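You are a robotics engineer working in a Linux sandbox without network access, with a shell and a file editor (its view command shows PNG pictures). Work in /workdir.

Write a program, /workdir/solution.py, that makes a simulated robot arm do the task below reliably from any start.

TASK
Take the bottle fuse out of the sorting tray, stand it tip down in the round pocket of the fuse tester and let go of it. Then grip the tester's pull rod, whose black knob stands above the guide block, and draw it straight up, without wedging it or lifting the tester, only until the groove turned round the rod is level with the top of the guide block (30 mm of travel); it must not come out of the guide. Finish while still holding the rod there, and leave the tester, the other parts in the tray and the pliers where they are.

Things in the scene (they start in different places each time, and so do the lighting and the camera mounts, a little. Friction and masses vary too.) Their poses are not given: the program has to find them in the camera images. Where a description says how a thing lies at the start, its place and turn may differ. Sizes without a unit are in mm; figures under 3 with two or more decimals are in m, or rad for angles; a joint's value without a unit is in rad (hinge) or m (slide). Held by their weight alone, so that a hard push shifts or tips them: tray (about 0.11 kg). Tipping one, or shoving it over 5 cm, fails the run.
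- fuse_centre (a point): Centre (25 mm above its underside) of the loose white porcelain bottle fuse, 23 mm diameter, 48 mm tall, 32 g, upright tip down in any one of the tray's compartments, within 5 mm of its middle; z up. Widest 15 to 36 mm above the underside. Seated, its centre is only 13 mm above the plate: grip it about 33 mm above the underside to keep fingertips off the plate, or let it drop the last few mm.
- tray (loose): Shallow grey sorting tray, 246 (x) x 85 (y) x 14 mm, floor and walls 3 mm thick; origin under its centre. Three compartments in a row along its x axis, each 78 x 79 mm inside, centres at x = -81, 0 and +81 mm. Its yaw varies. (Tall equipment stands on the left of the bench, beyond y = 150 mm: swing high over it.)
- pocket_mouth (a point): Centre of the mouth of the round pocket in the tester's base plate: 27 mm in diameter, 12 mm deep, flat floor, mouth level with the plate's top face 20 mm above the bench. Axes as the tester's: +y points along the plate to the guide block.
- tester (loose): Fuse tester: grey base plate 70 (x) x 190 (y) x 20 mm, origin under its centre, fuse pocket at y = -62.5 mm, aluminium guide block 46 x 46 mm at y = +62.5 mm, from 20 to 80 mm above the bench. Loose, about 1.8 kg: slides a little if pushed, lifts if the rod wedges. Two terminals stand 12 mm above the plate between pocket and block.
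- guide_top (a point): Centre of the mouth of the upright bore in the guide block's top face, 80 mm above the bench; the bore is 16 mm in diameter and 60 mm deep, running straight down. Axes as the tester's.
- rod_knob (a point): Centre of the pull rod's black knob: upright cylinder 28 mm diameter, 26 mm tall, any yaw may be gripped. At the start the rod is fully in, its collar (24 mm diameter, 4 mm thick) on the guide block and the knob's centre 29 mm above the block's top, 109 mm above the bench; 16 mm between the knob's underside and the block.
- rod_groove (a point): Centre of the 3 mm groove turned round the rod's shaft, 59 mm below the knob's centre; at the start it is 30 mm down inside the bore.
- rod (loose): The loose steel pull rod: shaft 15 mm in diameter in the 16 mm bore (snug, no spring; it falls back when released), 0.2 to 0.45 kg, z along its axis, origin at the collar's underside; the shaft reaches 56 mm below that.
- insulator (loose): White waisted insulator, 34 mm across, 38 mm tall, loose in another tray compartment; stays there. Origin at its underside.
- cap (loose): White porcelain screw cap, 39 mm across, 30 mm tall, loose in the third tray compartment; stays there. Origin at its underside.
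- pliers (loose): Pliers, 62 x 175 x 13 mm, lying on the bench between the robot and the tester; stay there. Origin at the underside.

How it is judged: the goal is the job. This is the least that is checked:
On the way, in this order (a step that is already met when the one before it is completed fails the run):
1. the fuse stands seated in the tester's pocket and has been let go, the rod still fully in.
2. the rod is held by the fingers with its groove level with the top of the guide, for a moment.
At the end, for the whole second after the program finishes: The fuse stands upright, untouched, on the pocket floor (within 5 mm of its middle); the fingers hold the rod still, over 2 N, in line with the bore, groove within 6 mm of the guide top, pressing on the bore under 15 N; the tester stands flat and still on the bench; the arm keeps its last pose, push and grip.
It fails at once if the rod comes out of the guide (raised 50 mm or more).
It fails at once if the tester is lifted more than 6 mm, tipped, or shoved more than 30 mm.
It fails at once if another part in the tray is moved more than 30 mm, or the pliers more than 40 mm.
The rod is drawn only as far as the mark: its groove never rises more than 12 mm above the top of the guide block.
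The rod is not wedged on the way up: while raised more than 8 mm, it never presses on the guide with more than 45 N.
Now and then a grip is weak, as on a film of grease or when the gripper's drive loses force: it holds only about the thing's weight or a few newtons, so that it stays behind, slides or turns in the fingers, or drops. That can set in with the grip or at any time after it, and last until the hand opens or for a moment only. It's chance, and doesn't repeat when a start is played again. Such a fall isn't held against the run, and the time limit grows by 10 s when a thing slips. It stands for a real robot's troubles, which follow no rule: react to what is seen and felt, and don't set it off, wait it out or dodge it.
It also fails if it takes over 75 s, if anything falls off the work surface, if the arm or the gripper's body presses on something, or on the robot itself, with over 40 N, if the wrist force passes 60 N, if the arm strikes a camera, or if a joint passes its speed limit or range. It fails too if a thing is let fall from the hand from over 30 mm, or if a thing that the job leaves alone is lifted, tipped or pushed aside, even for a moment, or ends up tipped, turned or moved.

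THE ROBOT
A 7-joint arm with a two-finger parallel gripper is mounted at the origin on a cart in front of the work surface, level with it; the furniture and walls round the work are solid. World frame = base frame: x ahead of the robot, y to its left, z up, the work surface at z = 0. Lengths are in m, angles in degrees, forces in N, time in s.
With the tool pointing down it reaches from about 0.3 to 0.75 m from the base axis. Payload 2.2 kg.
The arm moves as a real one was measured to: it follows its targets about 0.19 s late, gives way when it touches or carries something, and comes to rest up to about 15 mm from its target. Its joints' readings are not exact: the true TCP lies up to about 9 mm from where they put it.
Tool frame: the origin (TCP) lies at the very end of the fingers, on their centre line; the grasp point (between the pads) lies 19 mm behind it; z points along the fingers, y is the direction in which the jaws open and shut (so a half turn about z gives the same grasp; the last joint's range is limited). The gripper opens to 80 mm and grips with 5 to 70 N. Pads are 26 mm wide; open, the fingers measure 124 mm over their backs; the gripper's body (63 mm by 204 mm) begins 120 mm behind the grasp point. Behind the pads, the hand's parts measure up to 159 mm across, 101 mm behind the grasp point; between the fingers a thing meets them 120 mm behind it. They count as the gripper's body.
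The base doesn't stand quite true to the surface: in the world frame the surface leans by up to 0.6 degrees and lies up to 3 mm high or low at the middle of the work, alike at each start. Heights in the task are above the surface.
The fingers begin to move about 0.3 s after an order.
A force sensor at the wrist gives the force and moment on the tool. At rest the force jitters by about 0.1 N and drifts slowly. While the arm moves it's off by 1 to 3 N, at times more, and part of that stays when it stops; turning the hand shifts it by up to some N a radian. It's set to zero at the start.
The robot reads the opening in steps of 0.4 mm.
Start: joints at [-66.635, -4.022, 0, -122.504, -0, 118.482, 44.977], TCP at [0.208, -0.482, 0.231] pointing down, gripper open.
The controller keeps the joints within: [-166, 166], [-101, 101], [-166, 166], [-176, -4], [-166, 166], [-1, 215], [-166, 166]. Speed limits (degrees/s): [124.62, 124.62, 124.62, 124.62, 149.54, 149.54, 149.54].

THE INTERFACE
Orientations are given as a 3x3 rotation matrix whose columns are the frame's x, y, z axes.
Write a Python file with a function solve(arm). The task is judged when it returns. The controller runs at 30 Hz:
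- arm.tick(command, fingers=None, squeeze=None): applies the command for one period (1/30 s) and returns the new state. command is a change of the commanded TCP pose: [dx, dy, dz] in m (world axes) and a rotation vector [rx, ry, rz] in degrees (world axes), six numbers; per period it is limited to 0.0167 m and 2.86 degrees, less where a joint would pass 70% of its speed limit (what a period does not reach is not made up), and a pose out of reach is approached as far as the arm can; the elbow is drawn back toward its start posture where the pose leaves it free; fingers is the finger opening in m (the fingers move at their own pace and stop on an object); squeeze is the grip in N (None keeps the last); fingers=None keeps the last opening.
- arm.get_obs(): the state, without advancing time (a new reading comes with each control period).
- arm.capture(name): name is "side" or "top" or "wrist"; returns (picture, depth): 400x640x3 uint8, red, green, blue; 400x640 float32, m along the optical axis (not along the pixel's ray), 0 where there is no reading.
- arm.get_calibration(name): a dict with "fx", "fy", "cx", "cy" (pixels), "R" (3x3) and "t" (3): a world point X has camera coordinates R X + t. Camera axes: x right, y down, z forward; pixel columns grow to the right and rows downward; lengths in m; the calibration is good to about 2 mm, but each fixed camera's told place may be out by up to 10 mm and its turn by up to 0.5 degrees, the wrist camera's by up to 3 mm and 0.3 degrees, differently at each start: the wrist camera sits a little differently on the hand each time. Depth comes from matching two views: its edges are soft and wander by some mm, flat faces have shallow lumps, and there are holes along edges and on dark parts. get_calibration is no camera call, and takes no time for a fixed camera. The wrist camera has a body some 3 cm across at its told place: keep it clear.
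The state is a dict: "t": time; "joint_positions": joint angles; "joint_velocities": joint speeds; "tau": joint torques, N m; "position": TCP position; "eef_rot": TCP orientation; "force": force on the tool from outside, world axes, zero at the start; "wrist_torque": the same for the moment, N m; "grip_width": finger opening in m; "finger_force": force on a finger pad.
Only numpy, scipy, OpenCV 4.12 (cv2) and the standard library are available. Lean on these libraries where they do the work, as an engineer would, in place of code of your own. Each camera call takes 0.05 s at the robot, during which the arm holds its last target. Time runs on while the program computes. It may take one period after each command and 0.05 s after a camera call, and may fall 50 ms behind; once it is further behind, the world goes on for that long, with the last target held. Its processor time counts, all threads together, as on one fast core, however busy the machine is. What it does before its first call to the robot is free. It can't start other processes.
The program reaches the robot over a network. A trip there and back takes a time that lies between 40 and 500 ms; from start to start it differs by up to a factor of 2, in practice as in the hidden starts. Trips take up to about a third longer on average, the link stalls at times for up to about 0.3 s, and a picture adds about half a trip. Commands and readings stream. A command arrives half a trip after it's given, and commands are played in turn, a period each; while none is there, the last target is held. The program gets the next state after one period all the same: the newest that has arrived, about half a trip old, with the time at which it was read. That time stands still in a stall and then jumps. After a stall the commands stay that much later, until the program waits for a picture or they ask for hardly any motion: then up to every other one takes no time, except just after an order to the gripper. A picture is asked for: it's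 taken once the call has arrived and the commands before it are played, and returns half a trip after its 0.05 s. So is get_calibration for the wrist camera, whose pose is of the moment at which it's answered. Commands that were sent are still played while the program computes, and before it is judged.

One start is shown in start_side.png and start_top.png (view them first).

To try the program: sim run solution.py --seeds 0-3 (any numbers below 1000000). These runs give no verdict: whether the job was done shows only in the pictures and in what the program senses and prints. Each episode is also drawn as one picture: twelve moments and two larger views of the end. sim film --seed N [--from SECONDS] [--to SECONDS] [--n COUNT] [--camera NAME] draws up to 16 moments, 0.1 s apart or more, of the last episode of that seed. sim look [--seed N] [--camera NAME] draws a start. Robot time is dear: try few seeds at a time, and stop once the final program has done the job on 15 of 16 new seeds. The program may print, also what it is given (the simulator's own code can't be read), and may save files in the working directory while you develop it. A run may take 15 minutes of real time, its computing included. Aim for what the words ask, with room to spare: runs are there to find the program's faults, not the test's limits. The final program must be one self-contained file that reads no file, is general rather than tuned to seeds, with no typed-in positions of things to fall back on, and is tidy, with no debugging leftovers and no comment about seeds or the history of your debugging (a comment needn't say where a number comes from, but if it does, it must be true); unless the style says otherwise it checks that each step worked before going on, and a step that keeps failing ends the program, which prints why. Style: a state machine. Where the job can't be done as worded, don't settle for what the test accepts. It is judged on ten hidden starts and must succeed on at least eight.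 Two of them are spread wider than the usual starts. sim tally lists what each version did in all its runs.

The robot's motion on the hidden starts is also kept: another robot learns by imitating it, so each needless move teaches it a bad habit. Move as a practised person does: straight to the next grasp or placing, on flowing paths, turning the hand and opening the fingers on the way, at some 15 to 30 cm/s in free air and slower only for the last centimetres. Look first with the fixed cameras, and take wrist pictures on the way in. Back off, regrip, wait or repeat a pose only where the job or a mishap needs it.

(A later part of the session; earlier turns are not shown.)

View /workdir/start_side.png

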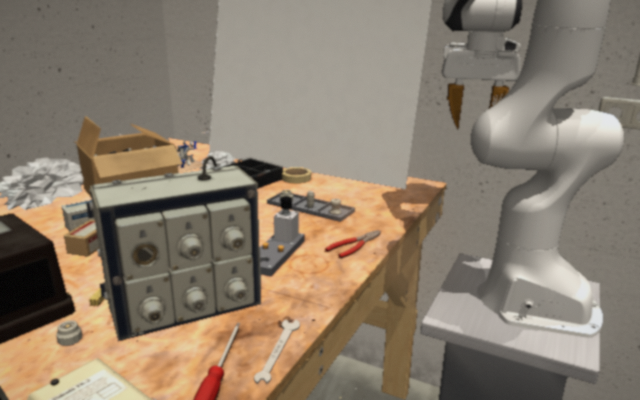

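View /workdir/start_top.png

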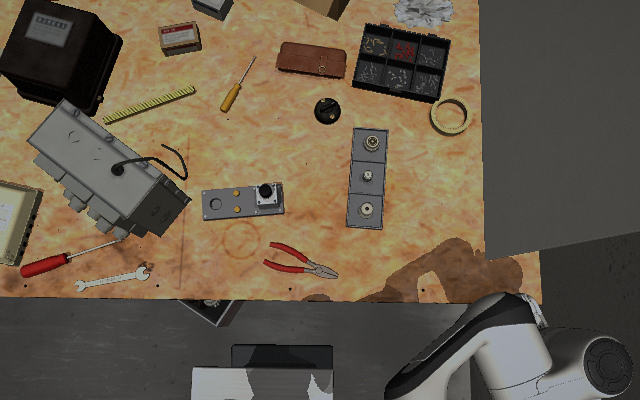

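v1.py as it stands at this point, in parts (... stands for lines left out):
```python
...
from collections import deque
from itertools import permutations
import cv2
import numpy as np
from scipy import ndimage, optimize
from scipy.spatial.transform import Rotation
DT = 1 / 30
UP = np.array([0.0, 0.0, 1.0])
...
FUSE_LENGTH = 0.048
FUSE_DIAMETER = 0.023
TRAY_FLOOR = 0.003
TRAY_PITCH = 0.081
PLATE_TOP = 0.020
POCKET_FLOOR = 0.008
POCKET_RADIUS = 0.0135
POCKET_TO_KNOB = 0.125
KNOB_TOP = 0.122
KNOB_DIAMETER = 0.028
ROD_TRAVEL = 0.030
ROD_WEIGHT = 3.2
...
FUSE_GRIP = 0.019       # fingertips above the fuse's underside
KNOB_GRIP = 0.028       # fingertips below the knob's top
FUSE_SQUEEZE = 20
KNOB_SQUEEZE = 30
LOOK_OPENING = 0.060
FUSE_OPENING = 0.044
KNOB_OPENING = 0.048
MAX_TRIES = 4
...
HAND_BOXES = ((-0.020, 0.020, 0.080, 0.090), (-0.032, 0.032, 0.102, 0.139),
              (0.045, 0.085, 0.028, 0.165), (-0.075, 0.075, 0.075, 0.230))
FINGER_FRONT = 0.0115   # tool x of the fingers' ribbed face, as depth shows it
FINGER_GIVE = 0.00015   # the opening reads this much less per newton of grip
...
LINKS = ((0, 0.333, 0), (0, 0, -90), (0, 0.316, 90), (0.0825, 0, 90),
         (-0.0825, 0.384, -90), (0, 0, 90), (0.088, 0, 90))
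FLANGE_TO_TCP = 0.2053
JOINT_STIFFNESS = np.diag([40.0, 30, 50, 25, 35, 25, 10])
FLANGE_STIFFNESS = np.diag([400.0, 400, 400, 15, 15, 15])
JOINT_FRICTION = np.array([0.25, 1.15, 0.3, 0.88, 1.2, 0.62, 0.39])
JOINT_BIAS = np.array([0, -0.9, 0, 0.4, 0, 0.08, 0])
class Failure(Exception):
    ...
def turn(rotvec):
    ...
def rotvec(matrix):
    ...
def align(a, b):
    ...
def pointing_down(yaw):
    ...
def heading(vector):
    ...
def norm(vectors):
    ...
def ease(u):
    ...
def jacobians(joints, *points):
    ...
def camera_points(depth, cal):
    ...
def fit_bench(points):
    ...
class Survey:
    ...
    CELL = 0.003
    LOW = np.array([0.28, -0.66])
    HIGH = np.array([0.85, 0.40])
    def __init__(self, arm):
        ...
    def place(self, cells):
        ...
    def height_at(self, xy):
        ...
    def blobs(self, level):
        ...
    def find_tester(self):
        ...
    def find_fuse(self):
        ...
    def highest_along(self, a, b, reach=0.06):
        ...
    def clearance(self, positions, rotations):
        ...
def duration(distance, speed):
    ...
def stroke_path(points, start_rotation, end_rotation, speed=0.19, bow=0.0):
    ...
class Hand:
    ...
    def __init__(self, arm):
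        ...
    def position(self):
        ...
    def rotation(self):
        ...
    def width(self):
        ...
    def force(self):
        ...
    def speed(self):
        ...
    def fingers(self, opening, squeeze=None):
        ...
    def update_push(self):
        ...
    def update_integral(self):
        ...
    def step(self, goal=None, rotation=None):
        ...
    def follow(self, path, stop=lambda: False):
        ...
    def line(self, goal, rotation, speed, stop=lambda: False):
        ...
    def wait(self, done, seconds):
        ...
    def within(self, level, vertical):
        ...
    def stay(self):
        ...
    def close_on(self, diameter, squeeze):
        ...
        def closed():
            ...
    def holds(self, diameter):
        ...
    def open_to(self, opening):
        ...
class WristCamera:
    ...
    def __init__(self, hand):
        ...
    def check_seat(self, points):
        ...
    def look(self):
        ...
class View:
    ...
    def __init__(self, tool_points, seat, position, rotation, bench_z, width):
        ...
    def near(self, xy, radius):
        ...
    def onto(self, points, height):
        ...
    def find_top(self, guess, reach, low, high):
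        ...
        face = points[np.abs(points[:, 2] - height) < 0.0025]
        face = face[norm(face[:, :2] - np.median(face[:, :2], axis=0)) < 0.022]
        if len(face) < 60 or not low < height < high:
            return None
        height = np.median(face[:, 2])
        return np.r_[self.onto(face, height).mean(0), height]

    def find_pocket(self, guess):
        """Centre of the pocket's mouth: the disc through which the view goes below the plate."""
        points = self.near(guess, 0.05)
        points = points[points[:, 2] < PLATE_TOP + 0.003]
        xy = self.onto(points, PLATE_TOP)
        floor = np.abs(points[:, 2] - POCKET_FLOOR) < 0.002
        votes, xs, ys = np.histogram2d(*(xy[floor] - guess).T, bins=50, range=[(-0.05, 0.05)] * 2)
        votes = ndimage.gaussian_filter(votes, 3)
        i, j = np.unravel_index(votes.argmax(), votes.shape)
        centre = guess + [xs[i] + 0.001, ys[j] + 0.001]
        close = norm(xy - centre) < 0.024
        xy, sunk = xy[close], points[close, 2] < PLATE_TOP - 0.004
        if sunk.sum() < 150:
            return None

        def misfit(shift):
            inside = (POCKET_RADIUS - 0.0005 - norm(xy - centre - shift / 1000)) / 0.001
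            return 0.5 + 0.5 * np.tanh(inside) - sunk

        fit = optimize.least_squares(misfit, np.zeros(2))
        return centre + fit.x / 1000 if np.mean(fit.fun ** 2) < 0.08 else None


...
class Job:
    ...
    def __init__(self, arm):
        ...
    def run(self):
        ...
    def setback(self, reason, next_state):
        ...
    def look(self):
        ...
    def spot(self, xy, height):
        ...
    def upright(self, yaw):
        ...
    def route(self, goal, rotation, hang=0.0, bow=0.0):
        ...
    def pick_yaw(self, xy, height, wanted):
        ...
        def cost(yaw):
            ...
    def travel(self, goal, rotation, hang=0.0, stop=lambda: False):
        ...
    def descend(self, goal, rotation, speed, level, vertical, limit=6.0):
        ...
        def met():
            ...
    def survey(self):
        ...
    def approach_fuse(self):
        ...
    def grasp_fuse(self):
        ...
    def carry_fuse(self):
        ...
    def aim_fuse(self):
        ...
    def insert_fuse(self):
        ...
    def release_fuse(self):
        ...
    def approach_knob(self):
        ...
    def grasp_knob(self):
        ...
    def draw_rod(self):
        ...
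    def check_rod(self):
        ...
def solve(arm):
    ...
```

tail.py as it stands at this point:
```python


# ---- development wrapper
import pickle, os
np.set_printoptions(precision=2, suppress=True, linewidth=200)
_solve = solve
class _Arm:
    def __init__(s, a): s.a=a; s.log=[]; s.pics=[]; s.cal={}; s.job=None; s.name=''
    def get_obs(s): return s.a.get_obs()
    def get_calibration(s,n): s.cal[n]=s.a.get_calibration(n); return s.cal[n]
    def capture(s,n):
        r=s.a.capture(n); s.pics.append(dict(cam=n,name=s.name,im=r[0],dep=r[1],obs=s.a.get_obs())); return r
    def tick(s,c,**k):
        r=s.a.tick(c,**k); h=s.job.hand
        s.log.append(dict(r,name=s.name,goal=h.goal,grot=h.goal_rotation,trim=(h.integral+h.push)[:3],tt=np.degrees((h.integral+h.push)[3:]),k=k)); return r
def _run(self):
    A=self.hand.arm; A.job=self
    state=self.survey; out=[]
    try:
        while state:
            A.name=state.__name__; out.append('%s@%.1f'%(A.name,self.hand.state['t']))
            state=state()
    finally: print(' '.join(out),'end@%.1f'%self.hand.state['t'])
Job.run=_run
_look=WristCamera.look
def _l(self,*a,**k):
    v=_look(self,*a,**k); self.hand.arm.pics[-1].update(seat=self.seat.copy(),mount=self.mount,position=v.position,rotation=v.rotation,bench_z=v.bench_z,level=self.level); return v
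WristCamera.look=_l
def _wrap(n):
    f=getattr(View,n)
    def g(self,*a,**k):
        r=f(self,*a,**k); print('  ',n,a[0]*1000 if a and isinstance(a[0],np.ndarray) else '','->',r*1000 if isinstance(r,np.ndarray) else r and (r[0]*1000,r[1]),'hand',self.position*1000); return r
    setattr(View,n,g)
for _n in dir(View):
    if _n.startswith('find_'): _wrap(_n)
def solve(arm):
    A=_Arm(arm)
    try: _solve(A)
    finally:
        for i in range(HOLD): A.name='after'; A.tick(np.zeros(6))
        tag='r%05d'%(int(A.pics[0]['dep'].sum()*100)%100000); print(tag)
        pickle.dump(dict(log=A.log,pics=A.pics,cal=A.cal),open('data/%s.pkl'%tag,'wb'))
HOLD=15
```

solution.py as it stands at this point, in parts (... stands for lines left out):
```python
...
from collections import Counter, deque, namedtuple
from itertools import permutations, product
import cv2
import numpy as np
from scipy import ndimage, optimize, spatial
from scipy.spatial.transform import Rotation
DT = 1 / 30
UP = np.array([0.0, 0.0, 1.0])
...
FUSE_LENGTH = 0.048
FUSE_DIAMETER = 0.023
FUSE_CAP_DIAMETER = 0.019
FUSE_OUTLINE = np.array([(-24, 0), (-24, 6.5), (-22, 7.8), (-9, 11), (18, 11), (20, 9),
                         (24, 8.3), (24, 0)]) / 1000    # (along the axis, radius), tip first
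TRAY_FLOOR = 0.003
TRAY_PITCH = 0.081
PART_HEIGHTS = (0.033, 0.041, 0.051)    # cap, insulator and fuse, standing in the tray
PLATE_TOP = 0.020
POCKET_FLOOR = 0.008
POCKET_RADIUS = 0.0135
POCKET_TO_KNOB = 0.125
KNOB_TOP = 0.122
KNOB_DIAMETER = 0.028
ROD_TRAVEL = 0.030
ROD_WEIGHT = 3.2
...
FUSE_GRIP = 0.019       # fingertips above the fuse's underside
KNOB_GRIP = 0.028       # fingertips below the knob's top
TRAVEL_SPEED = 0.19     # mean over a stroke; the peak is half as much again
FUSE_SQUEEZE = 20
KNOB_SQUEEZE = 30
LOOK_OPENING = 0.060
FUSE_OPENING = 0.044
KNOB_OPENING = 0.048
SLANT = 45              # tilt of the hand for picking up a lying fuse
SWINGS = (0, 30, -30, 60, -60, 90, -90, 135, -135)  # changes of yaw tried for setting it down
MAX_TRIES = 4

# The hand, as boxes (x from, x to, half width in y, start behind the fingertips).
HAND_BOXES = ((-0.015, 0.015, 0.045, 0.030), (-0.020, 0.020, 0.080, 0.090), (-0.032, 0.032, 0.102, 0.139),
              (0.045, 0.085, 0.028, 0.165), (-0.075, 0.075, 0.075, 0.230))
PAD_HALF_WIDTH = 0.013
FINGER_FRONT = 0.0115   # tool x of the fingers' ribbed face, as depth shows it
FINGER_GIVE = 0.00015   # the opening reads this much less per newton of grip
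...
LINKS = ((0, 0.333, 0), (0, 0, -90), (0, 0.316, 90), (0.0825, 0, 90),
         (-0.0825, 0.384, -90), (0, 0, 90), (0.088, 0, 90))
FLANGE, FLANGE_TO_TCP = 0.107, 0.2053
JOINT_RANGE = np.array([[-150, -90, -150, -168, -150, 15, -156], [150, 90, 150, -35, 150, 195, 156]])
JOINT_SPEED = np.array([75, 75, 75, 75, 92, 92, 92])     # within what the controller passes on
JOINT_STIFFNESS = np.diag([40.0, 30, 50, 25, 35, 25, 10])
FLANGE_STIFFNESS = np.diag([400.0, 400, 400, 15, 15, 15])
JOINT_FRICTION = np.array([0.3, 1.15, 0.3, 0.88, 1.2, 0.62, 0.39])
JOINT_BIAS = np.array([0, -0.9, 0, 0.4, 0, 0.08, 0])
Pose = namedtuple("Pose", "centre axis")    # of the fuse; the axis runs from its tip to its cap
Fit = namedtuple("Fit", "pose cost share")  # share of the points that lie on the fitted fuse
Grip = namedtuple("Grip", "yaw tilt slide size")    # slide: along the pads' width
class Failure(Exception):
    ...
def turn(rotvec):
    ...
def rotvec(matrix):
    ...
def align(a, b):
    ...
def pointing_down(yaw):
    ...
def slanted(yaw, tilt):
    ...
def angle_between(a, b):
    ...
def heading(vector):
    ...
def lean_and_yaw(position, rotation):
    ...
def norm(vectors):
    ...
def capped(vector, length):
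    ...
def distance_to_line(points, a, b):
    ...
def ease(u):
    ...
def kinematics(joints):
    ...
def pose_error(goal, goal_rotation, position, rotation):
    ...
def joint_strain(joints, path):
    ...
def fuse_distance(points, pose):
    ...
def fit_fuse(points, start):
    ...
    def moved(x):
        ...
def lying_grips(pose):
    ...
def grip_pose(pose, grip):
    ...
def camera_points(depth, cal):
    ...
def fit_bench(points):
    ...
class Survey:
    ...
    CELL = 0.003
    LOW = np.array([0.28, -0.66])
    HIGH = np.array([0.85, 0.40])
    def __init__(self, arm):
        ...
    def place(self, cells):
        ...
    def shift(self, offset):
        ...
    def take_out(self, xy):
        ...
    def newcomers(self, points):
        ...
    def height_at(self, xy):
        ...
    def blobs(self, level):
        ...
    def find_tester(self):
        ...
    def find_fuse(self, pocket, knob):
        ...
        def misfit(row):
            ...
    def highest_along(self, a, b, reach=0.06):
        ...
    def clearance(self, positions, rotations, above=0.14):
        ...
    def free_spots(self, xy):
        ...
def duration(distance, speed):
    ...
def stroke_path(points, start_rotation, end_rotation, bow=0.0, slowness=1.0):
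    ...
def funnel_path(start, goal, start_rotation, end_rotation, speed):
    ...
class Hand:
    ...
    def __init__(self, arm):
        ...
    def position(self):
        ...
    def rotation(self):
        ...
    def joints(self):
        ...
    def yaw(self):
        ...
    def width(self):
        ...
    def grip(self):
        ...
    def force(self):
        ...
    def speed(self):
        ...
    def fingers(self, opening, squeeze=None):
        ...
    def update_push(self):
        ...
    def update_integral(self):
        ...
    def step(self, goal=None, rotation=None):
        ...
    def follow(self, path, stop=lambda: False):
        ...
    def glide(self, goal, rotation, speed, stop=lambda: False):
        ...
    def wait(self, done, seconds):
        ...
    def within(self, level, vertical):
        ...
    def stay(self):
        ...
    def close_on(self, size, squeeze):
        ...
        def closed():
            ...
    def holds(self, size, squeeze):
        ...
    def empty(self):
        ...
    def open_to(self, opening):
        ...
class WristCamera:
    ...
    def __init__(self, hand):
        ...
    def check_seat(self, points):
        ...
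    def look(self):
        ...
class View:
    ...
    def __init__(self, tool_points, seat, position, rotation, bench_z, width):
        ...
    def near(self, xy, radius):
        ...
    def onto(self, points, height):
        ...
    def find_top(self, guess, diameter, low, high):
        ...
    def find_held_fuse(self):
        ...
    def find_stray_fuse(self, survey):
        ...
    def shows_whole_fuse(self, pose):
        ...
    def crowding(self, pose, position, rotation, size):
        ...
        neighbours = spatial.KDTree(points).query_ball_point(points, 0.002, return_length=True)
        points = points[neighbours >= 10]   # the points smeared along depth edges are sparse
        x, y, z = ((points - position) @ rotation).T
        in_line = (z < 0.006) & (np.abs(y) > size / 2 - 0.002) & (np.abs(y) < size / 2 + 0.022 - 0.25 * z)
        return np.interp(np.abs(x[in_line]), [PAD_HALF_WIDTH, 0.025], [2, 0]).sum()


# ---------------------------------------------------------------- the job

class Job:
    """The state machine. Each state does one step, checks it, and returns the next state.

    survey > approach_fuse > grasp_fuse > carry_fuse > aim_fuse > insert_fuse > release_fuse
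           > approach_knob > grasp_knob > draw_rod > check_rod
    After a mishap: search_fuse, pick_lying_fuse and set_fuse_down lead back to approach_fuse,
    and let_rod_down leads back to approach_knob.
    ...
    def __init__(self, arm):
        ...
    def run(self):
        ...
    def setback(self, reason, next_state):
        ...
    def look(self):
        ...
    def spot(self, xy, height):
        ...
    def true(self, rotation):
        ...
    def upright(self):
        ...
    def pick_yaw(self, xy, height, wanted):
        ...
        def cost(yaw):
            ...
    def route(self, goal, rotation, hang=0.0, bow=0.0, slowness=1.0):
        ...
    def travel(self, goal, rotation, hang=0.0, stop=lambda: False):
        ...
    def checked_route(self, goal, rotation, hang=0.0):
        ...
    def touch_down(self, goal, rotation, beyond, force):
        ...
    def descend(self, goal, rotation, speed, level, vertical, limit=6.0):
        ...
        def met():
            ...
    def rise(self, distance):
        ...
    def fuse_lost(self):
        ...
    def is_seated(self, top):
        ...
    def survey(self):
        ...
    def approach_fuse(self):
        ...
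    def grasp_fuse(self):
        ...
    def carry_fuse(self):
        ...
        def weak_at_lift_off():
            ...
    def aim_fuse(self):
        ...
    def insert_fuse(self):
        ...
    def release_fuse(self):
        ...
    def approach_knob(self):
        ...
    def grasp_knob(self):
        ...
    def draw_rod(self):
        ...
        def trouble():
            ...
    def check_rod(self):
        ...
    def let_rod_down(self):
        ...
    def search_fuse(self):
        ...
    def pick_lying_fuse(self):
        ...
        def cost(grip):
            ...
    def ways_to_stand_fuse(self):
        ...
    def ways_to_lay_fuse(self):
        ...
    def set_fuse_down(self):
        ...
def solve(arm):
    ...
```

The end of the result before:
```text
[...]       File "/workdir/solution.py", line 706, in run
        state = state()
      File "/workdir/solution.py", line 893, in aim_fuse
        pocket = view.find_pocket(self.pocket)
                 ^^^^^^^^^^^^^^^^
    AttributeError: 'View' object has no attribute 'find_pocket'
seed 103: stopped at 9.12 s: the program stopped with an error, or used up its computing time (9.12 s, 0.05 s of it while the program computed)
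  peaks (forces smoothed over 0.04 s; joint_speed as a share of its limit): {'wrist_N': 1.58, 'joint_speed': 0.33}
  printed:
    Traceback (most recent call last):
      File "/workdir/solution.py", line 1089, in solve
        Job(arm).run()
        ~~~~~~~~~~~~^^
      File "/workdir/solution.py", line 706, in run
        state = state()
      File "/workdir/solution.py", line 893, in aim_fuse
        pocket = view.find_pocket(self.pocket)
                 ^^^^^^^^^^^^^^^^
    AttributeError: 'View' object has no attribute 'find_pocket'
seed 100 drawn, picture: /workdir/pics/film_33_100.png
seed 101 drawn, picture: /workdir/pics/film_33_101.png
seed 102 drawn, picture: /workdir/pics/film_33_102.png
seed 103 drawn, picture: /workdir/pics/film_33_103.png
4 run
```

```bash
cd /workdir; python3 - <<'E'
s=open('solution.py').read();d=open('dev.py').read()
fp=d[d.index("    def find_pocket("):d.index("\n\n# ---------------------------------------------------------------- the job")]
k="\n\n# ---------------------------------------------------------------- the job"
s=s.replace(k,"\n"+fp+k);open('solution.py','w').write(s)
import ast,re,builtins
t=ast.parse(s);old=ast.parse(d[:d.index('# ---- development')])
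F=lambda t:{n.name for n in ast.walk(t) if isinstance(n,(ast.FunctionDef,ast.ClassDef))}
print('removed',F(old)-F(t),'added',F(t)-F(old))
st={n.id for n in ast.walk(t) if isinstance(n,ast.Name) and isinstance(n.ctx,ast.Store)}|{n.arg for n in ast.walk(t) if isinstance(n,ast.arg)}|F(t)|set(dir(builtins))
print('undefined',{n.id for n in ast.walk(t) if isinstance(n,ast.Name)}-st)
print('unused',[n for n in F(t)|{x for x in st if x.isupper()} if len(re.findall(r'\b%s\b'%n,s))<2])
print(max(map(len,s.split('\n'))))
E
sed -n '/def crowding/,/^class Job/p' solution.py; sim run solution.py --seeds 104-107
```

```text
removed {'lying_grasp'} added {'capped', 'grip_pose', 'lying_grips'}
undefined {'Rotation', 'optimize', 'failure', 'permutations', 'product', 'np', 'ndimage', 'cv2', 'Counter', 'namedtuple', 'spatial', 'deque'}
unused []
117
    def crowding(self, pose, position, rotation, size):
        """Weighted count of the points, other than the fuse's, in the way of a grip of that size."""
        ends = pose.centre[:2] + np.outer([-0.014, 0.014], pose.axis[:2])
        points = self.near(pose.centre[:2], 0.08)
        points = points[(distance_to_line(points[:, :2], *ends) > 0.016) & (points[:, 2] > pose.centre[2] - 0.006)]
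        neighbours = spatial.KDTree(points).query_ball_point(points, 0.002, return_length=True)
        points = points[neighbours >= 10]   # the points smeared along depth edges are sparse
        x, y, z = ((points - position) @ rotation).T
        in_line = (z < 0.006) & (np.abs(y) > size / 2 - 0.002) & (np.abs(y) < size / 2 + 0.022 - 0.25 * z)
        return np.interp(np.abs(x[in_line]), [PAD_HALF_WIDTH, 0.025], [2, 0]).sum()

    def find_pocket(self, guess):
        """Centre of the pocket's mouth: the disc through which the view goes below the plate."""
        points = self.near(guess, 0.05)
        points = points[points[:, 2] < PLATE_TOP + 0.003]
        xy = self.onto(points, PLATE_TOP)
        floor = np.abs(points[:, 2] - POCKET_FLOOR) < 0.002
        votes, xs, ys = np.histogram2d(*(xy[floor] - guess).T, bins=50, range=[(-0.05, 0.05)] * 2)
        votes = ndimage.gaussian_filter(votes, 3)
        i, j = np.unravel_index(votes.argmax(), votes.shape)
        centre = guess + [xs[i] + 0.001, ys[j] + 0.001]
        close = norm(xy - centre) < 0.024
        xy, sunk = xy[close], points[close, 2] < PLATE_TOP - 0.004
        if sunk.sum() < 150:
            return None

        def misfit(shift):
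            inside = (POCKET_RADIUS - 0.0005 - norm(xy - centre - shift / 1000)) / 0.001
            return 0.5 + 0.5 * np.tanh(inside) - sunk

        fit = optimize.least_squares(misfit, np.zeros(2))
        return centre + fit.x / 1000 if np.mean(fit.fun ** 2) < 0.08 else None


# ---------------------------------------------------------------- the job

class Job:
seed 104: ran (17.78 s, 0.07 s of it while the program computed)
  peaks (forces smoothed over 0.04 s; joint_speed as a share of its limit): {'wrist_N': 4.09, 'joint_speed': 0.34}
  printed:
    Done: the fuse is seated and the rod is held 30.6 mm up.
seed 105: ran (18.35 s, 0.13 s of it while the program computed)
  peaks (forces smoothed over 0.04 s; joint_speed as a share of its limit): {'wrist_N': 3.19, 'joint_speed': 0.33}
  printed:
    Done: the fuse is seated and the rod is held 30.2 mm up.
seed 106: ran (17.4 s, 0.11 s of it while the program computed)
  peaks (forces smoothed over 0.04 s; joint_speed as a share of its limit): {'wrist_N': 4.19, 'joint_speed': 0.39}
  printed:
    Done: the fuse is seated and the rod is held 29.0 mm up.
seed 107: ran (16.58 s, 0.11 s of it while the program computed)
  peaks (forces smoothed over 0.04 s; joint_speed as a share of its limit): {'wrist_N': 3.76, 'joint_speed': 0.22}
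  printed:
    Done: the fuse is seated and the rod is held 29.9 mm up.
seed 104 drawn, picture: /workdir/pics/film_37_104.png
seed 105 drawn, picture: /workdir/pics/film_37_105.png
seed 106 drawn, picture: /workdir/pics/film_37_106.png
seed 107 drawn, picture: /workdir/pics/film_37_107.png
4 run
```

```bash
cd /workdir; sim run solution.py --seeds 108-111; sim run solution.py --seeds 112-115
```

```text
seed 108: ran (19.43 s, 0.12 s of it while the program computed)
  peaks (forces smoothed over 0.04 s; joint_speed as a share of its limit): {'wrist_N': 2.96, 'joint_speed': 0.26}
  printed:
    Done: the fuse is seated and the rod is held 31.0 mm up.
seed 109: ran (17.57 s, 0.12 s of it while the program computed)
  peaks (forces smoothed over 0.04 s; joint_speed as a share of its limit): {'wrist_N': 3.95, 'joint_speed': 0.26}
  printed:
    Done: the fuse is seated and the rod is held 30.5 mm up.
seed 110: ran (17.94 s, 0.11 s of it while the program computed)
  peaks (forces smoothed over 0.04 s; joint_speed as a share of its limit): {'wrist_N': 3.87, 'joint_speed': 0.37}
  printed:
    Done: the fuse is seated and the rod is held 30.4 mm up.
seed 111: ran (16.62 s, 0.1 s of it while the program computed)
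  peaks (forces smoothed over 0.04 s; joint_speed as a share of its limit): {'wrist_N': 2.87, 'joint_speed': 0.25}
  printed:
    Done: the fuse is seated and the rod is held 30.2 mm up.
seed 108 drawn, picture: /workdir/pics/film_41_108.png
seed 109 drawn, picture: /workdir/pics/film_41_109.png
seed 110 drawn, picture: /workdir/pics/film_41_110.png
seed 111 drawn, picture: /workdir/pics/film_41_111.png
4 run
seed 112: ran (17.81 s, 0.07 s of it while the program computed)
  peaks (forces smoothed over 0.04 s; joint_speed as a share of its limit): {'wrist_N': 3.33, 'joint_speed': 0.41}
  printed:
    Done: the fuse is seated and the rod is held 30.3 mm up.
seed 113: ran (16.92 s, 0.05 s of it while the program computed)
  peaks (forces smoothed over 0.04 s; joint_speed as a share of its limit): {'wrist_N': 3.5, 'joint_speed': 0.3}
  printed:
    Done: the fuse is seated and the rod is held 30.6 mm up.
seed 114: ran (17.08 s, 0.12 s of it while the program computed)
  peaks (forces smoothed over 0.04 s; joint_speed as a share of its limit): {'wrist_N': 2.5, 'joint_speed': 0.39}
  printed:
    Done: the fuse is seated and the rod is held 30.2 mm up.
seed 115: ran (17.42 s, 0.1 s of it while the program computed)
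  peaks (forces smoothed over 0.04 s; joint_speed as a share of its limit): {'wrist_N': 4.35, 'joint_speed': 0.3}
  printed:
    Done: the fuse is seated and the rod is held 31.3 mm up.
seed 112 drawn, picture: /workdir/pics/film_45_112.png
seed 113 drawn, picture: /workdir/pics/film_45_113.png
seed 114 drawn, picture: /workdir/pics/film_45_114.png
seed 115 drawn, picture: /workdir/pics/film_45_115.png
4 run
```

```bash
cd /workdir; sim run solution.py --seeds 116-119; sim tally | tail -3; python3 - <<'E'
import cv2,glob,numpy as np
T=[]
for s in range(104,120):
    im=cv2.imread(sorted(glob.glob(f'pics/film_*_{s}.png'))[-1])[675:]
    t=np.hstack([cv2.resize(im[:,:600],(280,210),interpolation=cv2.INTER_AREA),im[140:350,720:1040]]);cv2.putText(t,str(s),(5,30),0,.7,(0,0,255),2);T.append(t)
cv2.imwrite('a.png',np.vstack([np.hstack(T[i:i+3]+[T[0]*0]*(3-len(T[i:i+3]))) for i in range(0,16,3)]))
E
```

View /workdir/a.png

```text
seed 116: ran (18.32 s, 0.1 s of it while the program computed)
  peaks (forces smoothed over 0.04 s; joint_speed as a share of its limit): {'wrist_N': 3.34, 'joint_speed': 0.41}
  printed:
    Done: the fuse is seated and the rod is held 28.8 mm up.
seed 117: ran (22.07 s, 0.1 s of it while the program computed)
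  peaks (forces smoothed over 0.04 s; joint_speed as a share of its limit): {'wrist_N': 3.27, 'joint_speed': 0.3}
  printed:
    6.8 s: the grip on the fuse gave way
    Done: the fuse is seated and the rod is held 29.0 mm up.
seed 118: ran (18.82 s, 0.26 s of it while the program computed)
  peaks (forces smoothed over 0.04 s; joint_speed as a share of its limit): {'wrist_N': 18.53, 'joint_speed': 0.23}
  printed:
    9.8 s: the fuse stopped short of the pocket's floor
    12.5 s: the fuse stopped short of the pocket's floor
    15.2 s: the fuse stopped short of the pocket's floor
    17.3 s: the fuse stopped short of the pocket's floor
    Stopped: the fuse stopped short of the pocket's floor, 4 times
seed 119: ran (16.88 s, 0.12 s of it while the program computed)
  peaks (forces smoothed over 0.04 s; joint_speed as a share of its limit): {'wrist_N': 4.09, 'joint_speed': 0.39}
  printed:
    Done: the fuse is seated and the rod is held 30.8 mm up.
seed 116 drawn, picture: /workdir/pics/film_49_116.png
seed 117 drawn, picture: /workdir/pics/film_49_117.png
seed 118 drawn, picture: /workdir/pics/film_49_118.png
seed 119 drawn, picture: /workdir/pics/film_49_119.png
4 run
version 9, dev.py: 3 runs, on seeds 10-12; peak wrist force 8 N, highest fall 106 mm, largest shift of a thing to be left alone 8 mm
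version 10, solution.py: 4 runs, on seeds 100-103; peak wrist force 2 N, highest fall 0 mm, largest shift of a thing to be left alone 0 mm
version 11, solution.py as it stands: 16 runs, on seeds 104-119; peak wrist force 18 N, highest fall 1 mm, largest shift of a thing to be left alone 0 mm
```

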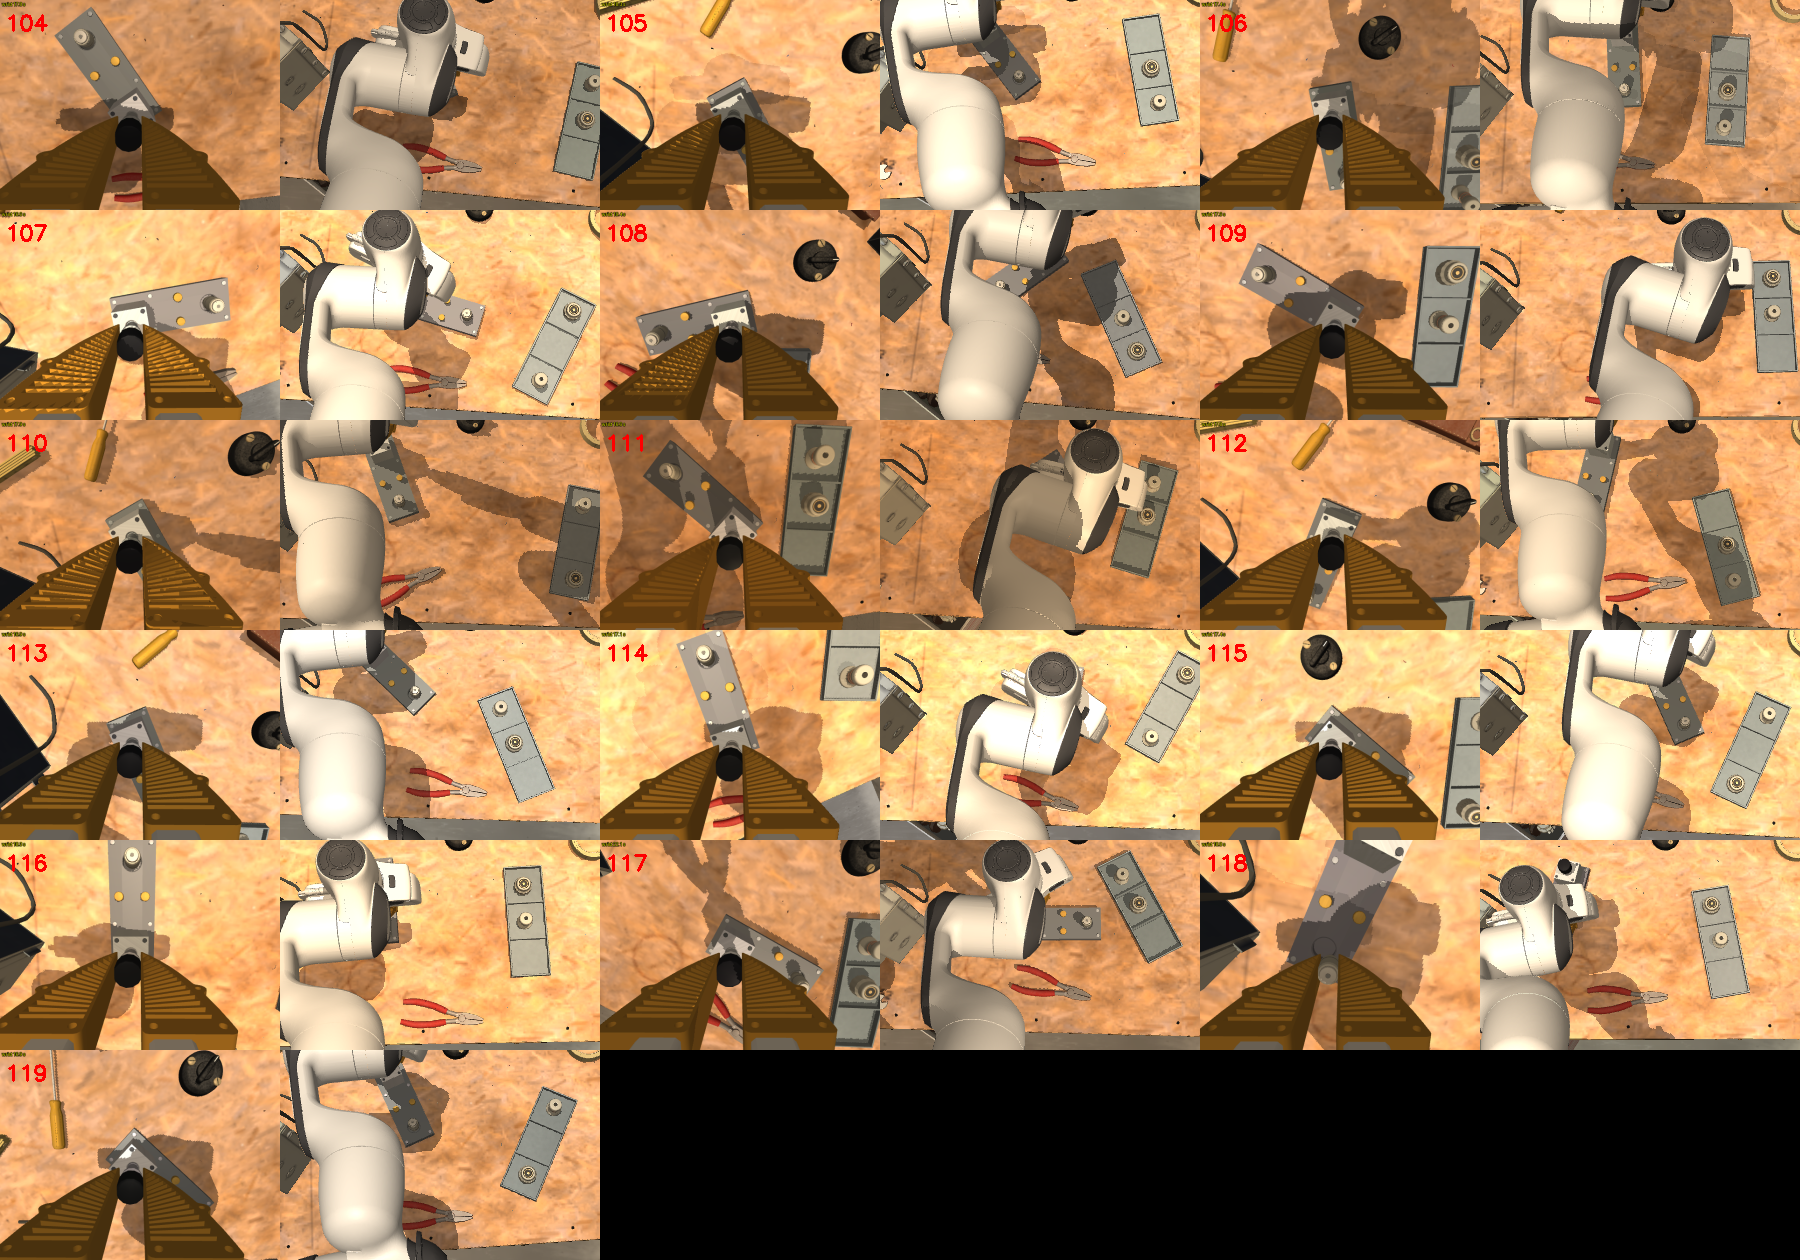

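```bash
cd /workdir; sim film --seed 118 --from 6.5 --to 12.5 --n 8 --camera wrist; cp pics/part_6_118.png b.png; cat solution.py tail.py | sed 's/^MAX_TRIES = 4/MAX_TRIES = 2/' > dev.py; sim run dev.py --seeds 118
```

View /workdir/b.png

View /workdir/pics/film_49_118.png

```text
picture: /workdir/pics/part_6_118.png
seed 118: ran (14.61 s, 0.22 s of it while the program computed)
  peaks (forces smoothed over 0.04 s; joint_speed as a share of its limit): {'wrist_N': 17.61, 'joint_speed': 0.23}
  printed:
       find_top [ 434.66 -273.57] -> [ 439.79 -276.54   50.48] hand [ 433.41 -274.04   85.46]
       find_held_fuse  -> (array([ 0.82,  0.  , -6.01]), array([ 0.03,  0.01, -1.  ])) hand [522.02  94.46  80.86]
       find_pocket [537.3  100.89] -> [540.14 100.37] hand [522.02  94.46  80.86]
    9.8 s: the fuse stopped short of the pocket's floor
       find_held_fuse  -> (array([ 0.7 , -0.25, -6.35]), array([ 0.03,  0.02, -1.  ])) hand [526.1   94.02  78.96]
       find_pocket [540.14 100.37] -> [539.74 100.85] hand [526.1   94.02  78.96]
    12.6 s: the fuse stopped short of the pocket's floor
    survey@0.0 approach_fuse@0.0 grasp_fuse@3.0 carry_fuse@5.0 aim_fuse@7.3 insert_fuse@8.4 carry_fuse@9.8 aim_fuse@10.2 insert_fuse@11.2 end@12.6
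    Stopped: the fuse stopped short of the pocket's floor, 2 times
    r38012
seed 118 drawn, picture: /workdir/pics/film_50_118.png
1 run
```

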